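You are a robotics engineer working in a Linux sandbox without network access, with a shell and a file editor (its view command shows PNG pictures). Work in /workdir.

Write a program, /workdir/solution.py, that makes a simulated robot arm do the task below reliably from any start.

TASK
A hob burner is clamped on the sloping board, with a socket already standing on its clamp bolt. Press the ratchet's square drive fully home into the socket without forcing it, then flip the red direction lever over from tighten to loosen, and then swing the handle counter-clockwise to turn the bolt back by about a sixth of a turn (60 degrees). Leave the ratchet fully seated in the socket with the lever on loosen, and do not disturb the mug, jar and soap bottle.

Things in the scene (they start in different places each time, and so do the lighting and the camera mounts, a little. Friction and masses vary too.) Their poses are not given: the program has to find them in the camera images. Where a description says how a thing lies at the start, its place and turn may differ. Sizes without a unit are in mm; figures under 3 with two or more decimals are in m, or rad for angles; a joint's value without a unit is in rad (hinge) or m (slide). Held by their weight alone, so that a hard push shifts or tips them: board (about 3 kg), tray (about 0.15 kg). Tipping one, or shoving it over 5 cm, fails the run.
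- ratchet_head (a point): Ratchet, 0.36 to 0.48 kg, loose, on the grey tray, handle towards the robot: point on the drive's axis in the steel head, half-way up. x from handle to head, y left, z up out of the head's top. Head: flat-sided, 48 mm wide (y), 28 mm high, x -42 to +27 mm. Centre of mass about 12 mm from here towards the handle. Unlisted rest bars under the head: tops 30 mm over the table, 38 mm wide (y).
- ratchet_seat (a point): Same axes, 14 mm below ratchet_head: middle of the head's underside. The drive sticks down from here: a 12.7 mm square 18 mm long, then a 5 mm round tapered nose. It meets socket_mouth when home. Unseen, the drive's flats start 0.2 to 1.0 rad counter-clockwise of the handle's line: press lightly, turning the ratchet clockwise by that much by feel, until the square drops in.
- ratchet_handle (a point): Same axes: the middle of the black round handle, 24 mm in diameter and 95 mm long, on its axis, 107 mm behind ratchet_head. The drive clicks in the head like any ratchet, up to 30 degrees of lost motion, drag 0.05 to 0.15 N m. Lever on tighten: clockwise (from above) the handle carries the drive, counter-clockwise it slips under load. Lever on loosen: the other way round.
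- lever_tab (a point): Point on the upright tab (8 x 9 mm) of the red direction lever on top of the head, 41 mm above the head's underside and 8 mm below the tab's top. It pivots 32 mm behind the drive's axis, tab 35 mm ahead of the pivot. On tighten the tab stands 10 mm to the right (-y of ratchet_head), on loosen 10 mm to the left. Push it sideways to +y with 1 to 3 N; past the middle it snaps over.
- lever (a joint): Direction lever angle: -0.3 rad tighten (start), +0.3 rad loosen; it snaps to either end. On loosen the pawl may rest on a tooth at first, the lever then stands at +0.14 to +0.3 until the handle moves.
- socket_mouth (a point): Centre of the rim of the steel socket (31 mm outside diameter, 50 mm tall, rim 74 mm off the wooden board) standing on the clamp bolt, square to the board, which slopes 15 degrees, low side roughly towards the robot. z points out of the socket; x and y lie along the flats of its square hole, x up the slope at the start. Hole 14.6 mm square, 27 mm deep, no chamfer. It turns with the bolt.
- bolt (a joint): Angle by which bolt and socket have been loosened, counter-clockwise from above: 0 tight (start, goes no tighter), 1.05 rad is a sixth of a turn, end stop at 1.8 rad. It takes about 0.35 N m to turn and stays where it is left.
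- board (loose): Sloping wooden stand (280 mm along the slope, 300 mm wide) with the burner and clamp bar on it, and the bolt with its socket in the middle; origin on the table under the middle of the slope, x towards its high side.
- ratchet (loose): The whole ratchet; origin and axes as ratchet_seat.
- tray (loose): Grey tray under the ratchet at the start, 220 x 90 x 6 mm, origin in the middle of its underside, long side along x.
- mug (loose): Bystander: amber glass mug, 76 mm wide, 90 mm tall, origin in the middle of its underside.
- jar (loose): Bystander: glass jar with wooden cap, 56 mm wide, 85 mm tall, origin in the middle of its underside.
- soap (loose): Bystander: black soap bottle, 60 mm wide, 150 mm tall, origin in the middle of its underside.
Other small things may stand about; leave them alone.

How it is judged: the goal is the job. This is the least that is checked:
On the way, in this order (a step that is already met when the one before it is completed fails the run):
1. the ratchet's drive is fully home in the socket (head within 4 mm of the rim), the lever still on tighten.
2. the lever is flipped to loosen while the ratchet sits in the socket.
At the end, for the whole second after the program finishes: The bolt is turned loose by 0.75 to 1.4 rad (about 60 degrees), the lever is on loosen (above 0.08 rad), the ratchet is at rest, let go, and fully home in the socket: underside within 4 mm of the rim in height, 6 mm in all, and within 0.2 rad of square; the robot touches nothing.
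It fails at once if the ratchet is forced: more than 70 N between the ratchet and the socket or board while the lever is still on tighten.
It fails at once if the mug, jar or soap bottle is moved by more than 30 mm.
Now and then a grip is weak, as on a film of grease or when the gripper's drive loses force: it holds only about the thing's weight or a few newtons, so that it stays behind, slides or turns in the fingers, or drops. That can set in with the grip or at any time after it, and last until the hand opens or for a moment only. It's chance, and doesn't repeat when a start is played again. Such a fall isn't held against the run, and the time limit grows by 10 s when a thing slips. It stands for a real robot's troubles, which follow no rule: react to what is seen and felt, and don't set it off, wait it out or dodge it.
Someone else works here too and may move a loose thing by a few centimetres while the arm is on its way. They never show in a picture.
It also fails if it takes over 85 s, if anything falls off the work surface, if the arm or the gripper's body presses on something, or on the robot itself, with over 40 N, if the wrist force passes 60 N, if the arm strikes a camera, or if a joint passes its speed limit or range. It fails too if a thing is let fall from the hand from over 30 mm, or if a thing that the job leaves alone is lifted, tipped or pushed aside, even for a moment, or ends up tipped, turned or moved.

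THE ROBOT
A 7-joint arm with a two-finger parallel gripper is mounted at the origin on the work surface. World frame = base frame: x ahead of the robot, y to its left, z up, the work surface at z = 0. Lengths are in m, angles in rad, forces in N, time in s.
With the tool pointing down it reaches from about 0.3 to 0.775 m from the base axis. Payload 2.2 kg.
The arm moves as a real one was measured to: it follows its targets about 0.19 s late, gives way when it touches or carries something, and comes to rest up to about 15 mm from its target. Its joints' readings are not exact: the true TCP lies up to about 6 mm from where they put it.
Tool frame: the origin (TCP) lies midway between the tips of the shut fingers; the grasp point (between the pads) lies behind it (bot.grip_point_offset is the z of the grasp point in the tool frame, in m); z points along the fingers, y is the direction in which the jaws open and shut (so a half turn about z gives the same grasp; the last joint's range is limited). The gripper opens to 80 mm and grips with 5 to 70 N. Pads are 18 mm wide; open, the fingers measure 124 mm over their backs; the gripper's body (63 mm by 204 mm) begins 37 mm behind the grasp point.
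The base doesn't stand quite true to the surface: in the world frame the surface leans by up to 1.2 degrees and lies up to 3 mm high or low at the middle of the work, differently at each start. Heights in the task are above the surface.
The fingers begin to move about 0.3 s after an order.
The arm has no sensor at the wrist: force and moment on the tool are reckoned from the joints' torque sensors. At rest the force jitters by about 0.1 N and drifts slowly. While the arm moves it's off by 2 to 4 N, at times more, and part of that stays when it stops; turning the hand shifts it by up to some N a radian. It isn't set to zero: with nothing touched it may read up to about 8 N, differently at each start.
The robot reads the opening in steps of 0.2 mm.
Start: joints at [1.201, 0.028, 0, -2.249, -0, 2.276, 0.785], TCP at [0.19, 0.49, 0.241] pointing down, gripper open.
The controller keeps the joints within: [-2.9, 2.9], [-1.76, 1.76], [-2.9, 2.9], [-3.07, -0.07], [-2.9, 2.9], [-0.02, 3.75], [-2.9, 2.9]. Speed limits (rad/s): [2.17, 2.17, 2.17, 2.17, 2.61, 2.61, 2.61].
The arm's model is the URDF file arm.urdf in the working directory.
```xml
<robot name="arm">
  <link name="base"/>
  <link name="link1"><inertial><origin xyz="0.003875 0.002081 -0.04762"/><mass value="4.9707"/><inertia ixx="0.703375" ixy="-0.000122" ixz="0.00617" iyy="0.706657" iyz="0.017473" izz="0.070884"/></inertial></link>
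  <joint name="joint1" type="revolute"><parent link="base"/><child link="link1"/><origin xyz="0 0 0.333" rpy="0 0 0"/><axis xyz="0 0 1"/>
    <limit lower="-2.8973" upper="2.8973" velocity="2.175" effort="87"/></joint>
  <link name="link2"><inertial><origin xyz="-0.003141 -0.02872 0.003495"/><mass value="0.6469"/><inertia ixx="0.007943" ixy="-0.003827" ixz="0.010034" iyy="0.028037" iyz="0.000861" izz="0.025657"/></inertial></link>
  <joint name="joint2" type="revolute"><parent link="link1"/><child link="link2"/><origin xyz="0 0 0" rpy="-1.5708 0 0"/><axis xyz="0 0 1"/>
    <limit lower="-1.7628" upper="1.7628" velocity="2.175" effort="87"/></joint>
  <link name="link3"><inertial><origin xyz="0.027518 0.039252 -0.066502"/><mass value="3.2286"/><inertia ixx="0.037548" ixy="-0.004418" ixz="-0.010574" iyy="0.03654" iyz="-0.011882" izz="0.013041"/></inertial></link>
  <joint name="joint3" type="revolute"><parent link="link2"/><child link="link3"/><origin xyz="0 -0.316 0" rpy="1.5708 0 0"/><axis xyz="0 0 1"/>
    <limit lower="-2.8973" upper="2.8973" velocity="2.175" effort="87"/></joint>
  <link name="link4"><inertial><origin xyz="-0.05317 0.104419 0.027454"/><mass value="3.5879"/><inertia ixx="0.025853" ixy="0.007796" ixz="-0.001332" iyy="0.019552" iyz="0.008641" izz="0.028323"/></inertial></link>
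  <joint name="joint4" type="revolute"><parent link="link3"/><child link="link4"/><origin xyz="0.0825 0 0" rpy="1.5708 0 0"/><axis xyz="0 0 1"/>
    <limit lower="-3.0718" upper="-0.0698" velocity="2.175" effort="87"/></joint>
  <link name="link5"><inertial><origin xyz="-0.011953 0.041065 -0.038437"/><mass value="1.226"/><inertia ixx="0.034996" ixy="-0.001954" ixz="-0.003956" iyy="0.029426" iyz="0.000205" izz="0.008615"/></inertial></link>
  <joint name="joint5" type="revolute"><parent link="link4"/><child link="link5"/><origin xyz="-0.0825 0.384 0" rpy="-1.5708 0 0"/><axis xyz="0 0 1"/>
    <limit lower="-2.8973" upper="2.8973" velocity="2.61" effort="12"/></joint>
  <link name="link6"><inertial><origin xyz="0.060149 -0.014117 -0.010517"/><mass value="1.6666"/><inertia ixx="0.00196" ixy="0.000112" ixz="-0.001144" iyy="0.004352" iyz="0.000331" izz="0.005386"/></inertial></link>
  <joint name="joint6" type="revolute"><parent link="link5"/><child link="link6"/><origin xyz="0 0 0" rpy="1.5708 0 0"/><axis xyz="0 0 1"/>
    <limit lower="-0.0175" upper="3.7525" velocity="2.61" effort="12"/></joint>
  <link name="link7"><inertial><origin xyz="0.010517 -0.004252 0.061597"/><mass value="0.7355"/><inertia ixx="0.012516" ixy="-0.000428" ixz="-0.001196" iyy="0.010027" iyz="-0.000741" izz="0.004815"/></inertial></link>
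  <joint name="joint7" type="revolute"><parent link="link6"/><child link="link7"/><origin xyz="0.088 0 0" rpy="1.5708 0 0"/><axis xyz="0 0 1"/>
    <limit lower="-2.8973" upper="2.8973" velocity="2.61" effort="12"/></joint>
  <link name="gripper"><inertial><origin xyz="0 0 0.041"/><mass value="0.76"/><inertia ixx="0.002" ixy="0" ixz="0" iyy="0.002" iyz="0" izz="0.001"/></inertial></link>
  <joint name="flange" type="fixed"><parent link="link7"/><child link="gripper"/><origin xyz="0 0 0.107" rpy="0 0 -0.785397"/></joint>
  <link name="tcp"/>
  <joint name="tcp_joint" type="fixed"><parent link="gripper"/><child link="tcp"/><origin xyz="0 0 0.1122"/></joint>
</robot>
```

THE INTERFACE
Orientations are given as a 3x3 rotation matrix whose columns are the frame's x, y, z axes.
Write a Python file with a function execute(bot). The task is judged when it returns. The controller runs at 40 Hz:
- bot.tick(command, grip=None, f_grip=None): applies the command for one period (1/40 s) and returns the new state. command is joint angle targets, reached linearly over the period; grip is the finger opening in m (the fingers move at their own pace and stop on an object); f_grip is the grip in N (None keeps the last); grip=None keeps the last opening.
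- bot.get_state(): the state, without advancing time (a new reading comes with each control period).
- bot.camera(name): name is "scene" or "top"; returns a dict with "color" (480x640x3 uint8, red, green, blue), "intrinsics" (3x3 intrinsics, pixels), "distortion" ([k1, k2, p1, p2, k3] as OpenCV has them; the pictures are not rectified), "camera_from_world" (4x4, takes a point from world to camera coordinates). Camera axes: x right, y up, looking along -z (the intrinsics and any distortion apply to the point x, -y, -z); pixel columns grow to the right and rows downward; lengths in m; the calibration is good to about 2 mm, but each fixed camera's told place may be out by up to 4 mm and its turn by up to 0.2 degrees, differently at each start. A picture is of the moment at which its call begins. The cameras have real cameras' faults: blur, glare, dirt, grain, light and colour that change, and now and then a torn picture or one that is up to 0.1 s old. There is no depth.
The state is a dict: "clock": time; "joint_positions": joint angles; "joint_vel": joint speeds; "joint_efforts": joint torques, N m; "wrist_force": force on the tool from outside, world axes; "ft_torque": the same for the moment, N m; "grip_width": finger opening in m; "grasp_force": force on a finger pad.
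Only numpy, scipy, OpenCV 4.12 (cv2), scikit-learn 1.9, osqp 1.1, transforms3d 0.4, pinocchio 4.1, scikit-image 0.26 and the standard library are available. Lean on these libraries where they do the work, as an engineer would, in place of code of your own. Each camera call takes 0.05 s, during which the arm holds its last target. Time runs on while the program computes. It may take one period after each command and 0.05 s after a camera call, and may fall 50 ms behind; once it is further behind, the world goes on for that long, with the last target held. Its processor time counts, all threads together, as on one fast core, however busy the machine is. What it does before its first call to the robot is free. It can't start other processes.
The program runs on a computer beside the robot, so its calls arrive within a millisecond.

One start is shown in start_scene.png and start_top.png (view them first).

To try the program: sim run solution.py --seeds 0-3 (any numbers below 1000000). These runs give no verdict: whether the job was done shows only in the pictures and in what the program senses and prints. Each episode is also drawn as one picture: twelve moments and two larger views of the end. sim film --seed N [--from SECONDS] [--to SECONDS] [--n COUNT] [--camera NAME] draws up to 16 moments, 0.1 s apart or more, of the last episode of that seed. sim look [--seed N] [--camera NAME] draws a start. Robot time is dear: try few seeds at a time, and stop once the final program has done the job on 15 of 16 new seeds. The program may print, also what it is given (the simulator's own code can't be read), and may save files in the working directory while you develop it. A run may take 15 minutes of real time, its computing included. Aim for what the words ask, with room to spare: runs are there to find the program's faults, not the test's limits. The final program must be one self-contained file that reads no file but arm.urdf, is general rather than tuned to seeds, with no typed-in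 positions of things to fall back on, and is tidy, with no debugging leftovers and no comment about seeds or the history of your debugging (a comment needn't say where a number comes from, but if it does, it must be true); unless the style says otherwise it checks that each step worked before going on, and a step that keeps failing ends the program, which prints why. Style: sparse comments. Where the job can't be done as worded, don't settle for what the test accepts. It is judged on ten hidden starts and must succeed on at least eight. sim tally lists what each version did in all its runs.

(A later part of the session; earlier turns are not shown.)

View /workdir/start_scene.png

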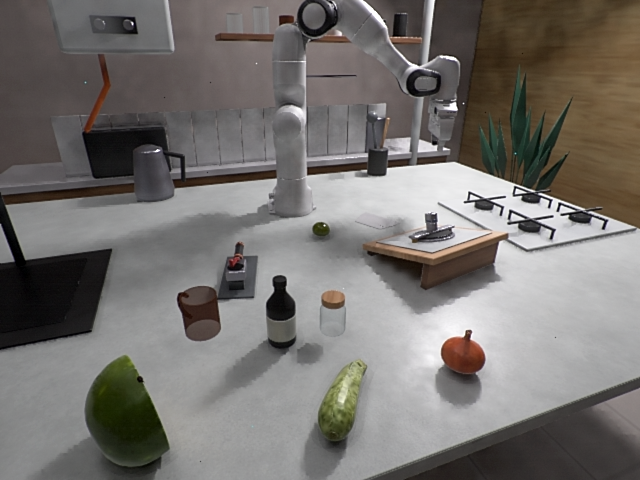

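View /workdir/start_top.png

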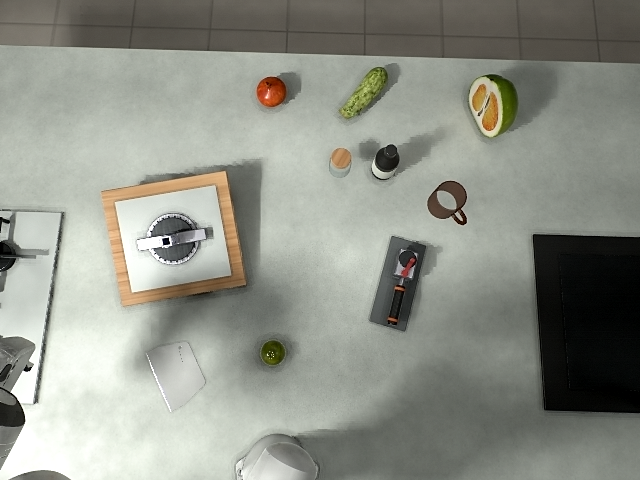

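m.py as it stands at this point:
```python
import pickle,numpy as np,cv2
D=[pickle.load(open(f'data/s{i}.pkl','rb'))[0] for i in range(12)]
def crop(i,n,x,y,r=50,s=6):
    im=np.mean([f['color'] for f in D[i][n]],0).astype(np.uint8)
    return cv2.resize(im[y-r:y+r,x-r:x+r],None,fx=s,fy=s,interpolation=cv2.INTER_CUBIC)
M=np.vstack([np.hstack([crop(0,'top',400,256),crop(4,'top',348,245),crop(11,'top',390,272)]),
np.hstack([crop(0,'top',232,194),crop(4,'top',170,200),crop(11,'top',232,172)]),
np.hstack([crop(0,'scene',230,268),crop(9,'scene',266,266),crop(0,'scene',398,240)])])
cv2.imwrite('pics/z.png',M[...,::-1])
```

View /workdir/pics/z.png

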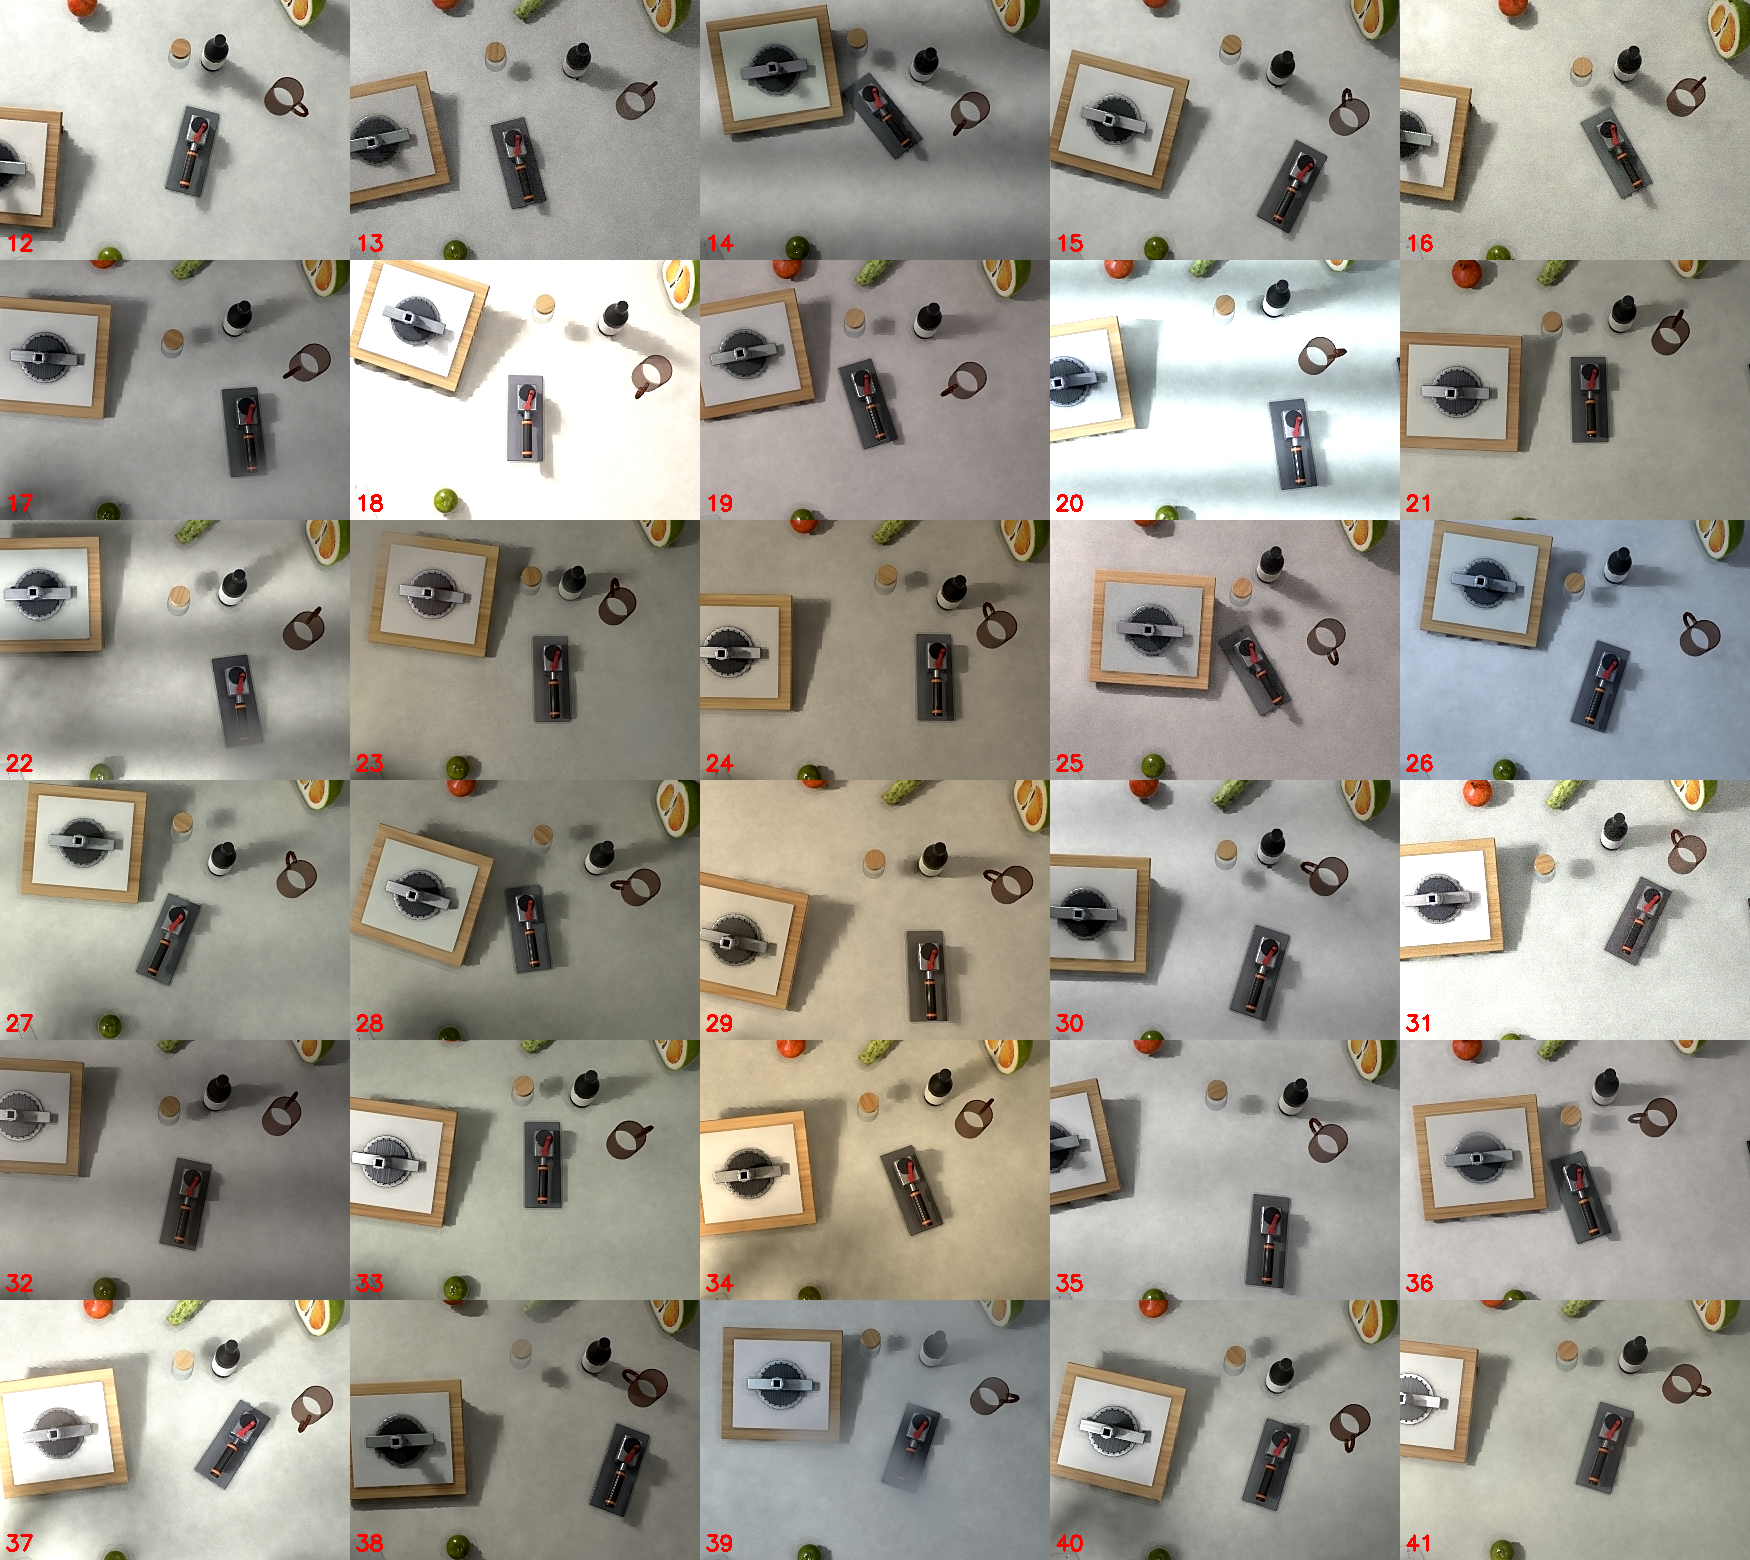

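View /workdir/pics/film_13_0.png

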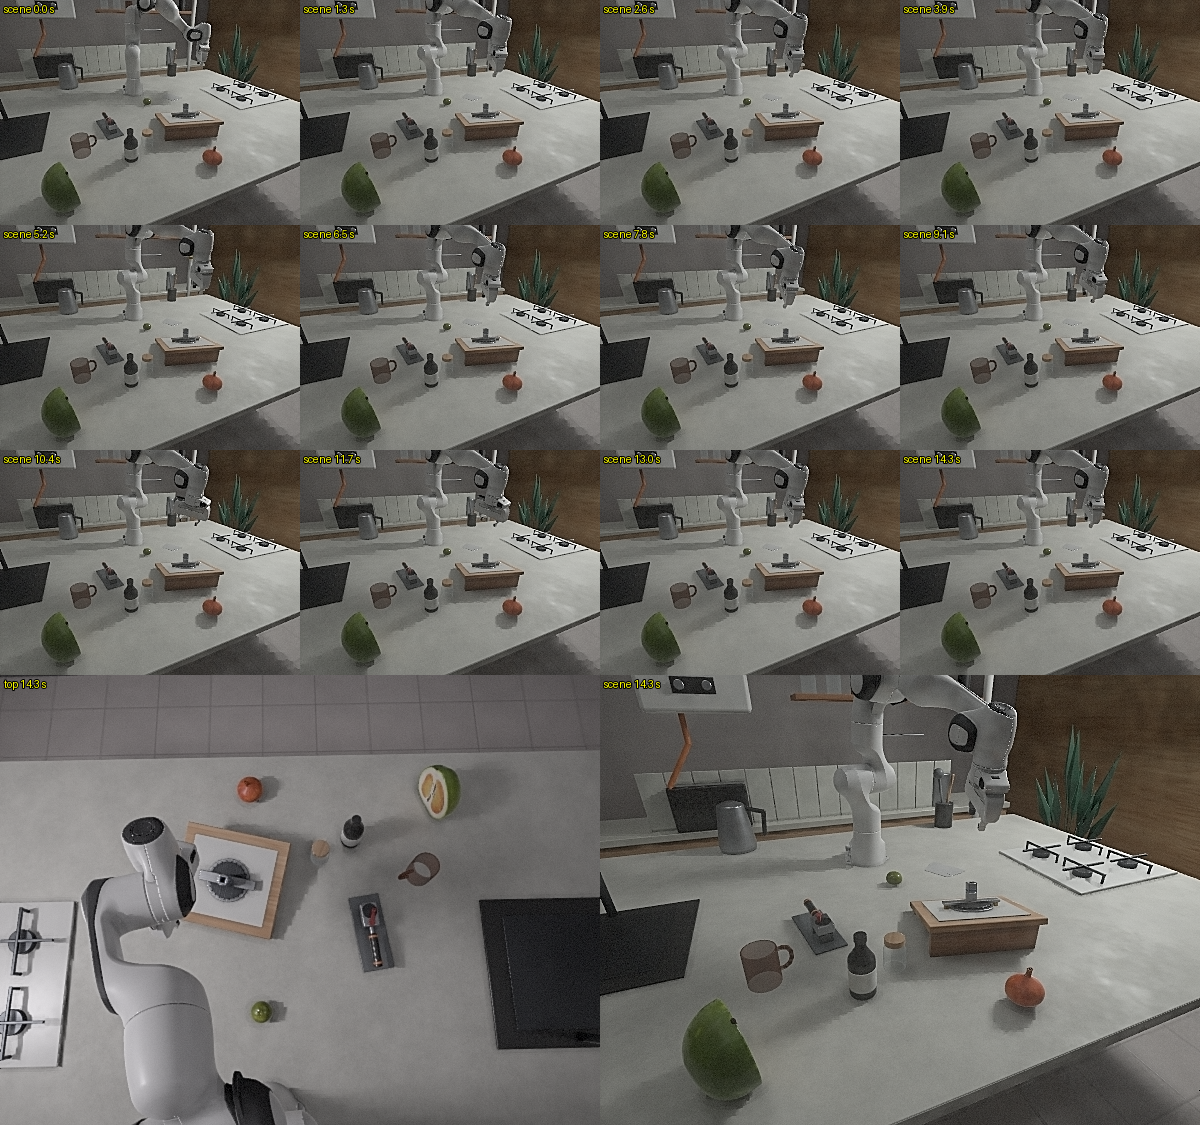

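```bash
cd /workdir; cat > armsim.py <<'E'
import numpy as np,pinocchio as pin,pickle
m=pin.buildModelFromUrdf('arm.urdf');d=m.createData();fl=m.getFrameId('gripper');tc=m.getFrameId('tcp')
Kq=np.array([40,30,50,25,35,25,10.]);Dq=np.array([4,6,5,5,3,2,1.])
class Sim:
    grip_point_offset=-.0088
    def __init__(s,p,q0):
        s.p=p;s.q=q0.copy();s.v=np.zeros(7);s.h=[q0.copy()]*8;s.t=0;s.F=np.zeros(6)
    def get_state(s): return dict(clock=s.t,joint_positions=s.q.copy(),joint_vel=s.v.copy(),wrist_force=s.F[:3].copy(),ft_torque=np.zeros(3),grip_width=.08,grasp_force=0,joint_efforts=np.zeros(7))
    def tick(s,qc,grip=None,f_grip=None):
        p=s.p;s.h=s.h[1:]+[np.array(qc)];n=4;dt=.025/n
        J=pin.computeFrameJacobian(m,d,s.q,fl,pin.LOCAL_WORLD_ALIGNED);M=pin.crba(m,d,s.q)+np.eye(7)*p[19]
        K=np.diag(Kq)+J.T@np.diag([p[0]]*3+[p[1]]*3)@J;D=np.diag(Dq)+J.T@np.diag([p[2]]*3+[p[3]]*3)@J
        A=M+dt*D;dg=np.diag(A)
        for i in range(n):
            x=6+(i+1)/n-p[4]*40;k=int(x);qt=s.h[k]+(s.h[min(k+1,7)]-s.h[k])*(x-k)
            b=M@s.v+dt*(K@(qt-s.q)+p[12:19]+J.T@s.F);v=s.v.copy()
            for it in range(4):
                for j in range(7):
                    r=b[j]-A[j]@v+dg[j]*v[j];f=p[5+j]*dt;v[j]=(r-f if r>f else r+f if r<-f else 0)/dg[j]
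            s.v=v;s.q=s.q+dt*v
        s.t+=.025;return s.get_state()
if __name__=='__main__':
    from scipy.optimize import least_squares
    L=pickle.load(open('data/id.pkl','rb'))[:400];Q=np.array([s['joint_positions'] for q,s in L])
    def res(p):
        S=Sim(p,Q[0]);return (np.array([S.tick(q)['joint_positions'] for q,s in L])-Q).ravel()
    p0=np.array([750,15,37,2,.08,1,1,1,1,.6,.5,.35,0.01,0.01,0.01,0.01,0.01,0.01,0.01,.1])
    r=least_squares(res,p0,x_scale=np.maximum(abs(p0),.1),loss='soft_l1',f_scale=.002,max_nfev=20)
    np.set_printoptions(precision=3,suppress=True);print(r.x,r.fun.reshape(-1,7).std(0)*1e3);np.save('data/p.npy',r.x)
E
time python armsim.py
```

```text
[460.761  13.537  32.09    1.324   0.102   1.021   0.96    0.93    0.65
   0.774   0.718   0.289   0.105   0.512  -0.255  -0.261   0.01    0.1
   0.03   -0.012] [1.714 2.594 2.692 2.698 0.608 1.534 0.964]
/workdir/armsim.py:19: RuntimeWarning: overflow encountered in scalar divide
  r=b[j]-A[j]@v+dg[j]*v[j];f=p[5+j]*dt;v[j]=(r-f if r>f else r+f if r<-f else 0)/dg[j]
/workdir/armsim.py:19: RuntimeWarning: invalid value encountered in matmul
  r=b[j]-A[j]@v+dg[j]*v[j];f=p[5+j]*dt;v[j]=(r-f if r>f else r+f if r<-f else 0)/dg[j]
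/workdir/armsim.py:16: RuntimeWarning: invalid value encountered in matmul
  b=M@s.v+dt*(K@(qt-s.q)+p[12:19]+J.T@s.F);v=s.v.copy()
/workdir/armsim.py:16: RuntimeWarning: invalid value encountered in add
  b=M@s.v+dt*(K@(qt-s.q)+p[12:19]+J.T@s.F);v=s.v.copy()
/workdir/armsim.py:19: RuntimeWarning: invalid value encountered in scalar add
  r=b[j]-A[j]@v+dg[j]*v[j];f=p[5+j]*dt;v[j]=(r-f if r>f else r+f if r<-f else 0)/dg[j]
/workdir/armsim.py:19: RuntimeWarning: invalid value encountered in scalar subtract
  r=b[j]-A[j]@v+dg[j]*v[j];f=p[5+j]*dt;v[j]=(r-f if r>f else r+f if r<-f else 0)/dg[j]

real	0m22.395s
user	0m25.812s
sys	0m0.117s
```

```bash
cd /workdir; mkdir -p src; cat > src/a_head.py <<'E'
"""Seat a ratchet in a socket, flip its lever to loosen and back the bolt off by a sixth of a turn."""
from collections import deque

import cv2
import numpy as np
import pinocchio as pin
from scipy.optimize import least_squares

cv2.setNumThreads(1)

DT = 1 / 40
EX, EY, EZ = np.eye(3)


class Failure(Exception):
    """A step did not work."""


def shift(x=0.0, y=0.0, z=0.0):
    T = np.eye(4)
    T[:3, 3] = x, y, z
    return T


def turn(rotation_vector):
    T = np.eye(4)
    T[:3, :3] = pin.exp3(np.asarray(rotation_vector, float))
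    return T


def inv(T):
    return np.linalg.inv(T)


def apply(T, points):
    return np.asarray(points) @ T[:3, :3].T + T[:3, 3]


def norm(v):
    return np.linalg.norm(v, axis=-1)


def unit(v):
    return v / np.maximum(norm(v), 1e-12)[..., None]


def yaw_of(T):
    return np.arctan2(T[1, 0], T[0, 0])


def distance(A, B):
    return norm(A[:3, 3] - B[:3, 3])


def blend(A, B, u):
    T = A @ turn(u * pin.log3(A[:3, :3].T @ B[:3, :3]))
    T[:3, 3] += u * (B[:3, 3] - A[:3, 3])
    return T


def ease(u):
    u = np.clip(u, 0, 1)
    return u - np.sin(2 * np.pi * u) / (2 * np.pi)


E
cat > src/c_arm.py <<'E'
# ---------------------------------------------------------------- arm

JOINT_STIFFNESS = np.diag([40.0, 30, 50, 25, 35, 25, 10])
FLANGE_STIFFNESS = np.diag([430.0, 430, 430, 15, 15, 15])
JOINT_FRICTION = np.array([0.85, 0.8, 0.75, 0.6, 0.62, 0.6, 0.26])
KI, KP, KS = 2.5, 0.3, 0.003


class Arm:
    """Cartesian control of the soft, lagging arm, with its friction and sag trimmed out."""

    def __init__(self, bot):
        self.bot = bot
        self.model = pin.buildModelFromUrdf("arm.urdf")
        self.data = self.model.createData()
        self.tcp_id = self.model.getFrameId("tcp")
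        self.flange_id = self.model.getFrameId("gripper")
        self.read(bot.get_state())
        self.goal = self.pose.copy()
        self.q_goal = self.q.copy()
        self.q_due = self.q.copy()
        self.command = self.q.copy()
        self.in_transit = deque([self.q.copy()] * 5, maxlen=5)
        self.sliding = np.zeros(7)
        self.trim = np.zeros(7)
        self.payload = 0.0
        self.opening, self.squeeze = 0.08, 20.0

    def read(self, state):
        self.state = state
        self.clock = state["clock"]
        self.q = np.array(state["joint_positions"])
        self.force = np.array(state["wrist_force"])
        self.width = state["grip_width"]
        self.pose = self.fk(self.q)

    def fk(self, q):
        pin.framesForwardKinematics(self.model, self.data, q)
        return self.data.oMf[self.tcp_id].homogeneous

    def jacobian(self, q, frame):
        return pin.computeFrameJacobian(self.model, self.data, q, frame, pin.LOCAL_WORLD_ALIGNED)

    def ik(self, goal, q):
        """Joint angles near q that reach the goal, with joint 3 left alone."""
        for _ in range(3):
            T = self.fk(q)
            error = np.r_[goal[:3, 3] - T[:3, 3], pin.log3(goal[:3, :3] @ T[:3, :3].T)]
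            J = self.jacobian(q, self.tcp_id) * [1, 1, 0, 1, 1, 1, 1]
            q = q + J.T @ np.linalg.solve(J @ J.T + 1e-4 * np.eye(6), error)
            q = np.clip(q, self.model.lowerPositionLimit + 0.08, self.model.upperPositionLimit - 0.08)
        return q

    def step(self, goal=None, push=(0, 0, 0), at=None, soft=()):
        """One period: track the goal, push with a force at a point, and give way along the soft axes."""
        if goal is not None:
            self.goal = goal
        q_goal = self.ik(self.goal, self.q_goal)
        self.sliding = np.clip(self.sliding + (q_goal - self.q_goal) / 0.0006, -1, 1)
        self.q_goal = q_goal

        J = self.jacobian(self.q, self.tcp_id)
        Jf = self.jacobian(self.q, self.flange_id)
        K = JOINT_STIFFNESS + Jf.T @ FLANGE_STIFFNESS @ Jf
        error = self.q_due - self.q
        if len(soft):
            A = np.asarray(soft) @ J[:3]
            give = np.linalg.solve(K, A.T)
            firm = np.eye(7) - give @ np.linalg.solve(A @ give, A)
        else:
            firm = np.eye(7)
        error = firm @ error
        stuck = np.abs(self.q - getattr(self, "q_last", self.q)) < 5e-5
        calm = 1 / (1 + (np.abs(q_goal - self.q_due).max() / 0.08) ** 2)
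        drive = error + firm @ (stuck * KS * np.tanh(error / 0.001))
        self.trim = np.clip(self.trim + KI * DT * calm * K @ drive, -6, 6)

        push = np.asarray(push, float)
        lever = np.zeros(3) if at is None else at - self.pose[:3, 3]
        wrench = np.r_[push + self.payload * EZ, np.cross(lever, push)]
        torque = JOINT_FRICTION * self.sliding + self.trim + J.T @ wrench
        command = q_goal + KP * error + np.linalg.solve(K, torque)
        reach = 0.8 * self.model.velocityLimit * DT
        command = np.clip(command, self.command - reach, self.command + reach)
        self.command = np.clip(command, self.model.lowerPositionLimit + 0.03, self.model.upperPositionLimit - 0.03)

        self.q_last = self.q
        self.read(self.bot.tick(self.command, grip=self.opening, f_grip=self.squeeze))
        self.in_transit.append(q_goal)
        self.q_due = self.q_due + 0.26 * (self.in_transit[0] - self.q_due)

E
cat > tune.py <<'E'
exec(open('src/a_head.py').read()+open('src/c_arm.py').read())
from armsim import Sim
np.set_printoptions(precision=2,suppress=True,linewidth=160)
p=np.load('data/p.npy');p[19]=.02
DOWN=turn(np.pi*EX)
for KI,KP,KS in [(2.5,.3,0),(2.5,.3,.003),(4,.3,.002),(4,.7,.002),(3,.7,.005),(5,1,.002),(2,.7,.005)]:
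  out=[]
  for sd in range(3):
    rg=np.random.default_rng(sd);pp=p.copy();pp[5:12]*=rg.uniform(.7,1.3,7);pp[12:19]=rg.normal(0,1,7)*[.3,.6,.3,.4,.1,.1,.05]
    a=Arm(Sim(pp,np.array([1.201,0.028,0,-2.249,0,2.276,0.785])))
    for G,T in [(shift(.5,-.2,.2)@DOWN,2.2),(shift(.5,-.2,.08)@DOWN,1),(shift(.6,.15,.2)@turn(-.26*EY)@turn(1.5*EZ)@DOWN,2),(shift(.605,.146,.19)@turn(-.26*EY)@turn(1.5*EZ)@DOWN,.5)]:
        A=a.goal;n=int(T*40);e=[]
        for i in range(n):a.step(blend(A,G,ease((i+1)/n)))
        for i in range(60):a.step();e.append([distance(a.pose,G)*1e3,norm(pin.log3((inv(G)@a.pose)[:3,:3]))*1e3])
        out.append(np.array(e)[[10,20,30,40,59]].T.ravel())
  print(KI,KP,KS,np.mean(out,0),np.max(out,0)[:5])
E
python tune.py
```

```text
2.5 0.3 0 [3.67 3.17 2.19 1.8  1.05 6.89 8.66 7.58 7.2  6.29] [6.51 7.34 5.96 3.17 2.63]
2.5 0.3 0.003 [ 3.77  2.93  2.03  1.66  0.98  9.53 10.7   8.41  7.39  4.75] [6.46 7.21 4.95 2.82 1.93]
4 0.3 0.002 [5.68 3.84 2.81 2.28 1.68 8.48 9.33 7.61 5.67 3.41] [10.28  8.5   3.87  3.04  2.54]
4 0.7 0.002 [ 6.17  2.65  2.22  1.66  1.25 10.48  6.93  6.5   3.87  2.72] [13.03  4.02  3.68  3.09  2.6 ]
3 0.7 0.005 [5.66 2.28 2.46 2.06 1.96 9.67 7.57 6.59 5.44 3.21] [9.98 3.72 3.23 3.23 2.73]
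5 1 0.002 [ 6.85  6.86  6.2   5.1   4.53  8.83 13.89 11.03  8.21 10.29] [10.56 12.89 16.42 17.89 11.79]
2 0.7 0.005 [3.99 2.27 2.29 2.21 1.51 8.78 7.95 7.66 7.1  4.23] [7.3  4.18 3.85 3.11 2.28]
```

```bash
cd /workdir; python - <<'E'
s=open('src/c_arm.py').read()
s=s.replace("JOINT_FRICTION =","JOINT_DAMPING = np.diag([4.0, 6, 5, 5, 3, 2, 1])\nFLANGE_DAMPING = np.diag([32.0, 32, 32, 1.4, 1.4, 1.4])\nJOINT_FRICTION =")
s=s.replace("        self.q_goal = q_goal\n","        speed = (q_goal - self.q_goal) / DT\n        acceleration = np.clip((speed - self.speed) / DT, -5, 5) * (len(soft) == 0)\n        self.q_goal, self.speed = q_goal, speed\n")
s=s.replace("        self.trim = np.zeros(7)\n","        self.trim = np.zeros(7)\n        self.speed = np.zeros(7)\n")
s=s.replace("        command = q_goal +","        torque += (JOINT_DAMPING + Jf.T @ FLANGE_DAMPING @ Jf) @ firm @ speed\n        torque += pin.crba(self.model, self.data, self.q) @ acceleration\n        command = q_goal +")
s=s.replace("self.q_due + 0.26 * (self.in_transit[0] - self.q_due)","self.in_transit[0]")
s=s.replace("/ 0.08) ** 2","/ 0.03) ** 2")
open('src/c_arm.py','w').write(s)
E
sed -i 's/^for KI,KP,KS in .*/for KI,KP,KS in [(2.5,.3,0),(2.5,.3,.003),(1.5,.3,.006),(1.5,.7,.006),(2.5,.7,.003),(2.5,.7,.006),(1,.7,.012),(1,1,.012),(1,.5,.02)]:/' tune.py; python tune.py
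```

```text
2.5 0.3 0 [1.05 0.71 0.72 0.64 0.57 2.49 1.83 1.18 0.88 0.52] [1.63 1.32 1.47 1.38 1.41]
2.5 0.3 0.003 [1.4  0.73 0.78 0.76 0.77 3.74 2.56 2.22 1.74 1.18] [3.31 1.23 1.46 1.58 1.58]
1.5 0.3 0.006 [1.33 1.11 0.97 0.85 0.87 4.32 3.49 3.   2.22 1.81] [2.5  1.7  1.7  1.41 1.44]
1.5 0.7 0.006 [1.42 1.12 1.14 1.18 1.06 4.39 3.75 3.88 3.72 3.16] [4.25 3.64 3.57 3.33 2.26]
2.5 0.7 0.003 [1.53 1.27 1.27 1.11 1.02 4.76 3.68 3.68 3.4  2.71] [2.9  2.48 2.78 1.63 1.63]
2.5 0.7 0.006 [2.01 1.5  1.72 1.79 1.38 6.39 5.78 5.91 6.   3.85] [3.44 3.78 2.97 2.6  2.58]
1 0.7 0.012 [1.8  1.42 1.46 1.52 1.44 5.63 4.91 5.15 5.17 4.35] [3.84 2.97 2.9  2.97 2.8 ]
1 1 0.012 [2.61 2.   2.26 1.98 1.62 6.69 5.99 6.61 5.85 5.44] [4.54 4.38 3.86 3.88 2.67]
1 0.5 0.02 [3.37 2.44 2.62 2.64 2.84 9.72 8.32 8.06 7.48 6.31] [6.08 5.11 4.95 4.19 4.92]
```

```bash
cd /workdir; cat > src/b_vis.py <<'E'
# ---------------------------------------------------------------- vision

SLOPE = np.radians(15)
BOARD_HEIGHT = 0.066
MOUTH_HEIGHT = 0.074
REST_HEIGHT = 0.030
HANDLE_Z = 0.014
RINGS_X = (-0.070, -0.144)
LIGHT, RED, BLUE, WOOD, REDNESS = range(5)


class View:
    """The median of a few pictures from one camera, as feature maps."""

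    def __init__(self, bot, name, count=3):
        frames = [bot.camera(name) for _ in range(count)]
        self.K = np.array(frames[0]["intrinsics"], float)
        self.distortion = np.array(frames[0]["distortion"], float)
        self.from_world = np.diag([1.0, -1, -1, 1]) @ np.array(frames[0]["camera_from_world"])
        self.eye = inv(self.from_world)[:3, 3]
        a, b, c = (np.asarray(frames[i % count]["color"]) for i in range(3))
        rgb = np.maximum(np.minimum(a, b), np.minimum(np.maximum(a, b), c)).astype(np.float32)
        table = np.median(rgb[200:400:4, 100:540:4].reshape(-1, 3), axis=0)
        r, g, b = (channel * float(table.mean() / level) for channel, level in zip(cv2.split(rgb), table))
        total = r + g + b + 60
        self.rgb = rgb
        self.maps = [np.sqrt(total / 765), np.sqrt((r + 20) / 255), np.sqrt((b + 20) / 255),
                     (r + g - 2 * b) / total, 2 * (r - g) / total]

    def project(self, points):
        p = apply(self.from_world, points)
        x, y = p[..., 0] / p[..., 2], p[..., 1] / p[..., 2]
        k1, k2, p1, p2, k3 = self.distortion
        rr = x * x + y * y
        scale = 1 + rr * (k1 + rr * (k2 + rr * k3)) + 2 * (p1 * y + p2 * x)
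        return np.stack([x * scale + p2 * rr, y * scale + p1 * rr], -1) * np.diag(self.K)[:2] + self.K[:2, 2]


def sample(image, pixels):
    return cv2.remap(image, pixels.astype(np.float32), None, cv2.INTER_LINEAR, borderMode=cv2.BORDER_REPLICATE)


def grid(*axes):
    return np.stack(np.meshgrid(*axes, indexing="ij"), -1).astype(float)


def edge(a, b, brighter, channel, count):
    """Points of a straight edge, as rows of: position, tangent, side on which the channel is higher, channel."""
    tail = np.r_[unit(np.subtract(b, a)), brighter, channel]
    return np.c_[np.linspace(a, b, count), np.tile(tail, (count, 1))]


def outline(a, b, radius, eye, count):
    """Both flanks of a dark cylinder from a to b, seen from eye."""
    side = unit(np.cross(b - a, eye - a))
    return np.vstack([edge(a + s * radius, b + s * radius, s, LIGHT, count) for s in (side, -side)])


def match_edges(view, pose, edges, reach):
    """For each model edge point: image normal, the edge's place along it, and a weight."""
    pixels, ahead, aside = (view.project(apply(pose, edges[:, :3] + 0.001 * d))
                            for d in (0, edges[:, 3:6], edges[:, 6:9]))
    normal = unit(ahead - pixels)[:, ::-1] * [1, -1]
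    normal *= np.sign(np.sum(normal * (aside - pixels), 1))[:, None]
    offsets = np.arange(-reach - 0.75, reach + 0.76, 0.25)
    lines = pixels[:, None] + offsets[:, None] * normal[:, None]
    rows = np.arange(len(edges))
    profile = np.array([sample(m, lines) for m in view.maps])[edges[:, 9].astype(int), rows]
    rise, offsets = profile[:, 6:] - profile[:, :-6], offsets[3:-3]
    peak = np.argmax(rise * (1 - 0.5 * (offsets / reach) ** 2), 1)
    strength = rise[rows, peak]
    bump = np.maximum(rise - 0.5 * strength[:, None], 0) * (np.abs(offsets - offsets[peak, None]) < 1.6)
    found = bump @ offsets / (bump.sum(1) + 1e-9)
    weight = np.clip(strength / 0.06 - 0.2, 0, 1) * (np.abs(offsets[peak]) < reach)
    return normal, np.sum(normal * pixels, 1) + found, weight


def fit_edges(views, edges, poses_of, spread, reaches):
    """Fit parameters, zero give or take spread, so that poses_of(parameters) explains the edges in every view."""
    x = np.zeros(len(spread))
    for reach in reaches:
        matches = [match_edges(*args, reach) for args in zip(views, poses_of(x * spread), edges)]

        def misses(x):
            return [np.sum(normal * view.project(apply(pose, e[:, :3])), 1) - place
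                    for view, pose, e, (normal, place, _) in zip(views, poses_of(x * spread), edges, matches)]

        def residuals(x):
            robust = [m[2] * np.arcsinh(3 * miss) / 3 for m, miss in zip(matches, misses(x))]
            return np.concatenate(robust + [0.4 * x])

        x = least_squares(residuals, x, method="lm", max_nfev=12, ftol=1e-3).x
    support = [np.mean(m[2] * (np.abs(miss) < 1)) for m, miss in zip(matches, misses(x))]
    return x * spread, support


def board_edges(eye, with_socket):
    edges = []
    for out, along, plate, wood in ((EX, EY, 0.110, 0.140), (EY, EX, 0.120, 0.150)):
        for side in (out, -out):
            middle = plate * side + 0.002 * EZ
            edges.append(edge(middle - 0.1 * along, middle + 0.1 * along, -side, BLUE, 24))
            if eye @ side < wood:
                edges.append(edge(wood * side - 0.13 * along, wood * side + 0.13 * along, -side, WOOD, 12))
    if with_socket:
        edges.append(outline(0.048 * EZ, 0.069 * EZ, 0.0155, eye, 16))
    return np.vstack(edges)


def find_socket(top, scene):
    """Pose of the socket's mouth, and how far the scene camera sees things shifted against the top camera."""
    cell = 0.004
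    plane = grid(np.arange(0.2, 1.0, cell), np.arange(-0.55, 0.6, cell), [BOARD_HEIGHT])[:, :, 0]
    wood = np.clip(sample(top.maps[WOOD], top.project(plane)), 0, 0.15)
    patch = grid(np.arange(-50, 51), np.arange(-50, 51), [0])[:, :, 0] * cell
    candidates = []
    for yaw in np.arange(-0.7, 0.71, 0.07):
        inset = np.min([0.14, 0.15] - np.abs(apply(turn(-yaw * EZ), patch)[..., :2]), -1)
        frame = ((inset > 0) & (inset < 0.03)).astype(np.float32)
        _, score, _, (j, i) = cv2.minMaxLoc(cv2.matchTemplate(wood, frame, cv2.TM_CCOEFF))
        candidates.append((score, yaw, i + 50, j + 50))
    _, yaw, i, j = max(candidates)
    rough = shift(*plane[i, j]) @ turn(yaw * EZ) @ turn(-SLOPE * EY)

    edges = [board_edges(apply(inv(rough), view.eye), view is scene) for view in (top, scene)]
    x, _ = fit_edges([top], edges[:1], lambda x: [shift(*x[:2]) @ rough @ turn(x[2] * rough[2, :3])],
                     np.array([0.02, 0.02, 0.1]), (6, 3))
    rough = shift(*x[:2]) @ rough @ turn(x[2] * rough[2, :3])

    skew = unit(np.cross(top.eye - rough[:3, 3], scene.eye - rough[:3, 3]))
    up = unit(top.eye - rough[:3, 3])
    steps = grid(np.arange(-0.016, 0.017, 0.002), np.arange(-0.016, 0.017, 0.002)).reshape(-1, 2)
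    rise, slip = steps[np.argmax(contrast(scene, rough, edges[1], steps @ [up, skew]))]

    def poses_of(x):
        pose = shift(*(x[:3] + rise * up)) @ rough @ turn(x[3:6])
        return pose, shift(*(x[6] + slip) * skew) @ pose

    x, support = fit_edges([top, scene], edges, poses_of, np.r_[[0.005] * 3, [0.015] * 3, 0.005], (2.5, 2))
    if support[0] < 0.35:
        raise Failure("the board is not to be seen")
    debug("board", x, rise, slip, support)
    return poses_of(x)[0] @ shift(z=MOUTH_HEIGHT), (x[6] + slip) * skew


def contrast(view, pose, edges, shifts):
    """How well the edges show with the pose moved by each of the shifts."""
    normal = match_edges(view, pose, edges, 1)[0]
    pixels = view.project(apply(pose, edges[:, :3]) + shifts[:, None])
    total = np.zeros(len(shifts))
    for channel in np.unique(edges[:, 9]):
        image, rows = view.maps[int(channel)], edges[:, 9] == channel
        rise = sample(image, pixels[:, rows] + normal[rows]) - sample(image, pixels[:, rows] - normal[rows])
        total += np.tanh(rise / 0.12).sum(1)
    return total / len(edges)


def correlation(values, pattern, floor):
    values, pattern = values - values.mean(-1, keepdims=True), pattern - pattern.mean()
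    return values @ unit(pattern) / np.sqrt(np.sum(values ** 2 + floor ** 2, -1))


def ratchet_pattern(lever=-0.3):
    """Points on the ratchet's upper side, with how red and how light each is."""
    handle = grid(np.arange(-0.153, -0.06, 0.003), [-0.018, -0.007, 0, 0.007, 0.018], [0.024]).reshape(-1, 3)
    beside = np.abs(handle[:, 1]) > 0.012
    handle[beside, 2] = HANDLE_Z
    ring = sum(np.exp(-((handle[:, 0] - x) / 0.0045) ** 2) for x in RINGS_X) * ~beside
    head = grid(np.arange(-0.038, 0.025, 0.004), np.arange(-0.02, 0.021, 0.004), [0.031]).reshape(-1, 3)
    along, across, _ = apply(turn(-lever * EZ), head + 0.032 * EX).T
    red = np.exp(-(np.hypot(along - np.clip(along, -0.001, 0.035), across) / 0.0065) ** 3)
    steel = norm(head[:, :2]) > 0.021
    return np.vstack([handle, head]), np.r_[0.6 * ring, red], np.r_[ring + 0.5 * beside, steel * (1 - red) + 0.5 * red]


def likeness(view, places, pattern):
    """How much the picture looks like the upright ratchet at each of the places (x, y, z, yaw)."""
    points, red, light = pattern
    c, s = np.cos(places[:, 3:]), np.sin(places[:, 3:])
    x, y, z = points.T
    pixels = view.project(np.stack([c * x - s * y, s * x + c * y, z + 0 * c], -1) + places[:, None, :3])
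    return (0.7 * correlation(sample(view.maps[REDNESS], pixels), red, 0.02)
            + 0.3 * correlation(sample(view.maps[LIGHT], pixels), light, 0.02))


def find_ratchet(top):
    """Pose of the ratchet on its rests."""
    plane = grid(np.arange(0.2, 0.85, 0.003), np.arange(-0.6, 0.5, 0.003), [REST_HEIGHT + 0.033])[:, :, 0]
    red = sample(top.maps[REDNESS], top.project(plane))
    spots = cv2.GaussianBlur(red, (0, 0), 2.5) - cv2.GaussianBlur(red, (0, 0), 6)
    peaks = spots == cv2.dilate(spots, np.ones((13, 13)))
    levers = plane[peaks][np.argsort(-spots[peaks])[:10]]
    yaw, ahead = grid(np.arange(-1.6, 1.61, 0.06), [0.004, 0.009, 0.014, 0.019, 0.024, 0.029]).reshape(-1, 2).T
    offsets = np.c_[ahead * np.cos(yaw) - 0.005 * np.sin(yaw), ahead * np.sin(yaw) + 0.005 * np.cos(yaw), 0 * yaw, yaw]
    places = np.vstack([offsets + [x, y, REST_HEIGHT, 0] for x, y, _ in levers])
    pattern = ratchet_pattern()
    scores = likeness(top, places, [part[::3] for part in pattern])
    for size in (0.003, 0.0015, 0.0005):
        steps = size * np.arange(-2, 3)
        places = places[np.argmax(scores)] + grid(steps, steps, [0], 10 * steps).reshape(-1, 4)
        scores = likeness(top, places, pattern)
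    debug("ratchet", places[np.argmax(scores)], scores.max())
    if scores.max() < 0.55:
        raise Failure("the ratchet is not to be seen lying upright")
    x, y, z, yaw = places[np.argmax(scores)]
    return shift(x, y, z) @ turn(yaw * EZ)


E
cat > tv.py <<'E'
import pickle,time
debug=print
exec(open('src/a_head.py').read()+open('src/b_vis.py').read())
np.set_printoptions(precision=4,suppress=True,linewidth=160)
class B:
    def __init__(s,d): s.d={k:list(v) for k,v in d.items()}
    def camera(s,n): return s.d[n].pop()
def over(v,c,P,r=45,s=5):
    u=v.project(c).astype(int);im=cv2.resize(cv2.getRectSubPix(v.rgb,(2*r+1,2*r+1),tuple(map(float,u))),None,fx=s,fy=s,interpolation=cv2.INTER_CUBIC).clip(0,255).astype(np.uint8)
    for p in (v.project(P)-u+r+.5)*s-.5: cv2.circle(im,tuple(np.round(p).astype(int)),1,(0,255,0),-1)
    return im[...,::-1]
if __name__=='__main__':
  I=[]
  for i in range(12):
    b=B(pickle.load(open(f'data/s{i}.pkl','rb'))[0]);t=time.process_time();top,sc=View(b,'top'),View(b,'scene');t1=time.process_time()
    M,sk=find_socket(top,sc);t2=time.process_time();R=find_ratchet(top);print(i,M[:3,3],np.array([t1-t,t2-t1,time.process_time()-t2]))
    Bd=M@shift(z=-.074);hole=apply(M,grid([-.0073,.0073],[-.0073,.0073],[0]).reshape(-1,3))
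    I.append(np.hstack([over(top,M[:3,3],hole,13,11),over(sc,M[:3,3]-.04*EZ,np.vstack([hole,apply(Bd,board_edges(apply(inv(Bd),sc.eye),1)[::3,:3])])+sk,49,3),over(top,apply(R,[-.06,0,.02]),apply(R,[[-.07,0,.026],[-.144,0,.026],[0,0,.028],[.027,.024,.028],[.027,-.024,.028],[-.042,.024,.028],[-.042,-.024,.028]]),49,3)]))
  cv2.imwrite('pics/z.png',np.vstack([np.hstack(I[i*2:i*2+2]) for i in range(6)]))
E
python tv.py
```

View /workdir/pics/z.png

```text
board [ 0.0004 -0.0003 -0.0001  0.0035  0.0007  0.0028 -0.    ] 0.013999999999999999 -0.002 [np.float32(0.91576827), np.float32(0.79905075)]
ratchet [ 0.5246 -0.2868  0.03    0.085 ] 0.8467008959410125
0 [0.6006 0.1121 0.1507] [0.013  0.0487 0.044 ]
board [-0.0001 -0.0002  0.0014  0.0038  0.0245  0.0058  0.    ] -0.008 -0.004 [np.float32(0.93901026), np.float32(0.8666989)]
ratchet [ 0.5152 -0.3442  0.03   -0.085 ] 0.8680345909909131
1 [0.6495 0.2463 0.132 ] [0.0141 0.0472 0.0277]
board [ 0.0003  0.0004 -0.0016  0.0075 -0.0065 -0.0007  0.0013] 0.008 -0.004 [np.float32(0.97727275), np.float32(0.7476344)]
ratchet [ 0.6296 -0.1747  0.03    0.09  ] 0.8520462044517005
2 [0.6006 0.1379 0.1433] [0.005  0.0463 0.0269]
board [ 0.0001  0.0002 -0.0011  0.0018 -0.0229 -0.0008  0.0005] 0.0020000000000000018 0.0 [np.float32(0.9581915), np.float32(0.8425638)]
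ratchet [ 0.524  -0.1559  0.03    0.315 ] 0.8146698943060968
3 [0.6447 0.0878 0.1378] [0.0046 0.0455 0.0305]
board [-0.      0.0001  0.0003 -0.0114 -0.0016  0.0015 -0.0013] 0.004 0.004 [np.float32(0.9232253), np.float32(0.71811366)]
ratchet [ 0.5674 -0.1488  0.03    0.045 ] 0.7855778479269679
4 [0.559  0.2815 0.1414] [0.0052 0.0436 0.0251]
board [ 0.0003  0.0001 -0.0013  0.0098  0.0038  0.0014  0.0012] 0.004 -0.002 [np.float32(0.8696651), np.float32(0.7920026)]
ratchet [ 0.5368 -0.3923  0.03   -0.445 ] 0.8524108218640891
5 [0.59  0.132 0.14 ] [0.0044 0.0444 0.0267]
board [ 0.0002  0.0001 -0.0002 -0.0065  0.0089  0.0021 -0.0007] 0.0020000000000000018 0.0020000000000000018 [np.float32(0.99127334), np.float32(0.6423974)]
ratchet [ 0.5182 -0.2493  0.03    0.145 ] 0.8656293833251076
6 [0.5724 0.171  0.1393] [0.0043 0.0453 0.028 ]
board [-0.     -0.     -0.0004  0.0093 -0.0126 -0.0011  0.0013] 0.005999999999999998 0.0020000000000000018 [np.float32(0.95454544), np.float32(0.76856244)]
ratchet [ 0.632  -0.1401  0.03    0.275 ] 0.8256266390972935
7 [0.5667 0.1139 0.1425] [0.0042 0.0448 0.0274]
board [ 0.0002  0.      0.0004 -0.0063  0.0067  0.0019 -0.001 ] -0.006 0.0020000000000000018 [np.float32(0.92415816), np.float32(0.6278863)]
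ratchet [ 0.4565 -0.3237  0.03   -0.55  ] 0.891623417737673
8 [0.538  0.2072 0.1323] [0.0049 0.0454 0.0288]
board [-0.0003 -0.0001  0.0009 -0.0079  0.0134  0.003   0.0002] 0.0 -0.002 [np.float32(0.9358563), np.float32(0.8900066)]
ratchet [ 0.5134 -0.1693  0.03    0.235 ] 0.8375583573643176
9 [0.686  0.0814 0.1387] [0.0039 0.0453 0.0263]
board [-0.     -0.0001  0.0002  0.0017  0.008   0.0011 -0.0003] 0.0020000000000000018 0.004 [np.float32(0.9906133), np.float32(0.7576852)]
ratchet [ 0.4689 -0.3756  0.03   -0.3   ] 0.8444813987060765
10 [0.5597 0.1223 0.1398] [0.005  0.045  0.0373]
board [ 0.0003  0.     -0.0007 -0.0072 -0.0081  0.0008  0.0007] -0.004 -0.002 [np.float32(0.8183544), np.float32(0.7854898)]
ratchet [ 0.4802 -0.2928  0.03   -0.685 ] 0.864457612344108
11 [0.6411 0.1641 0.1329] [0.0048 0.0442 0.0337]
```

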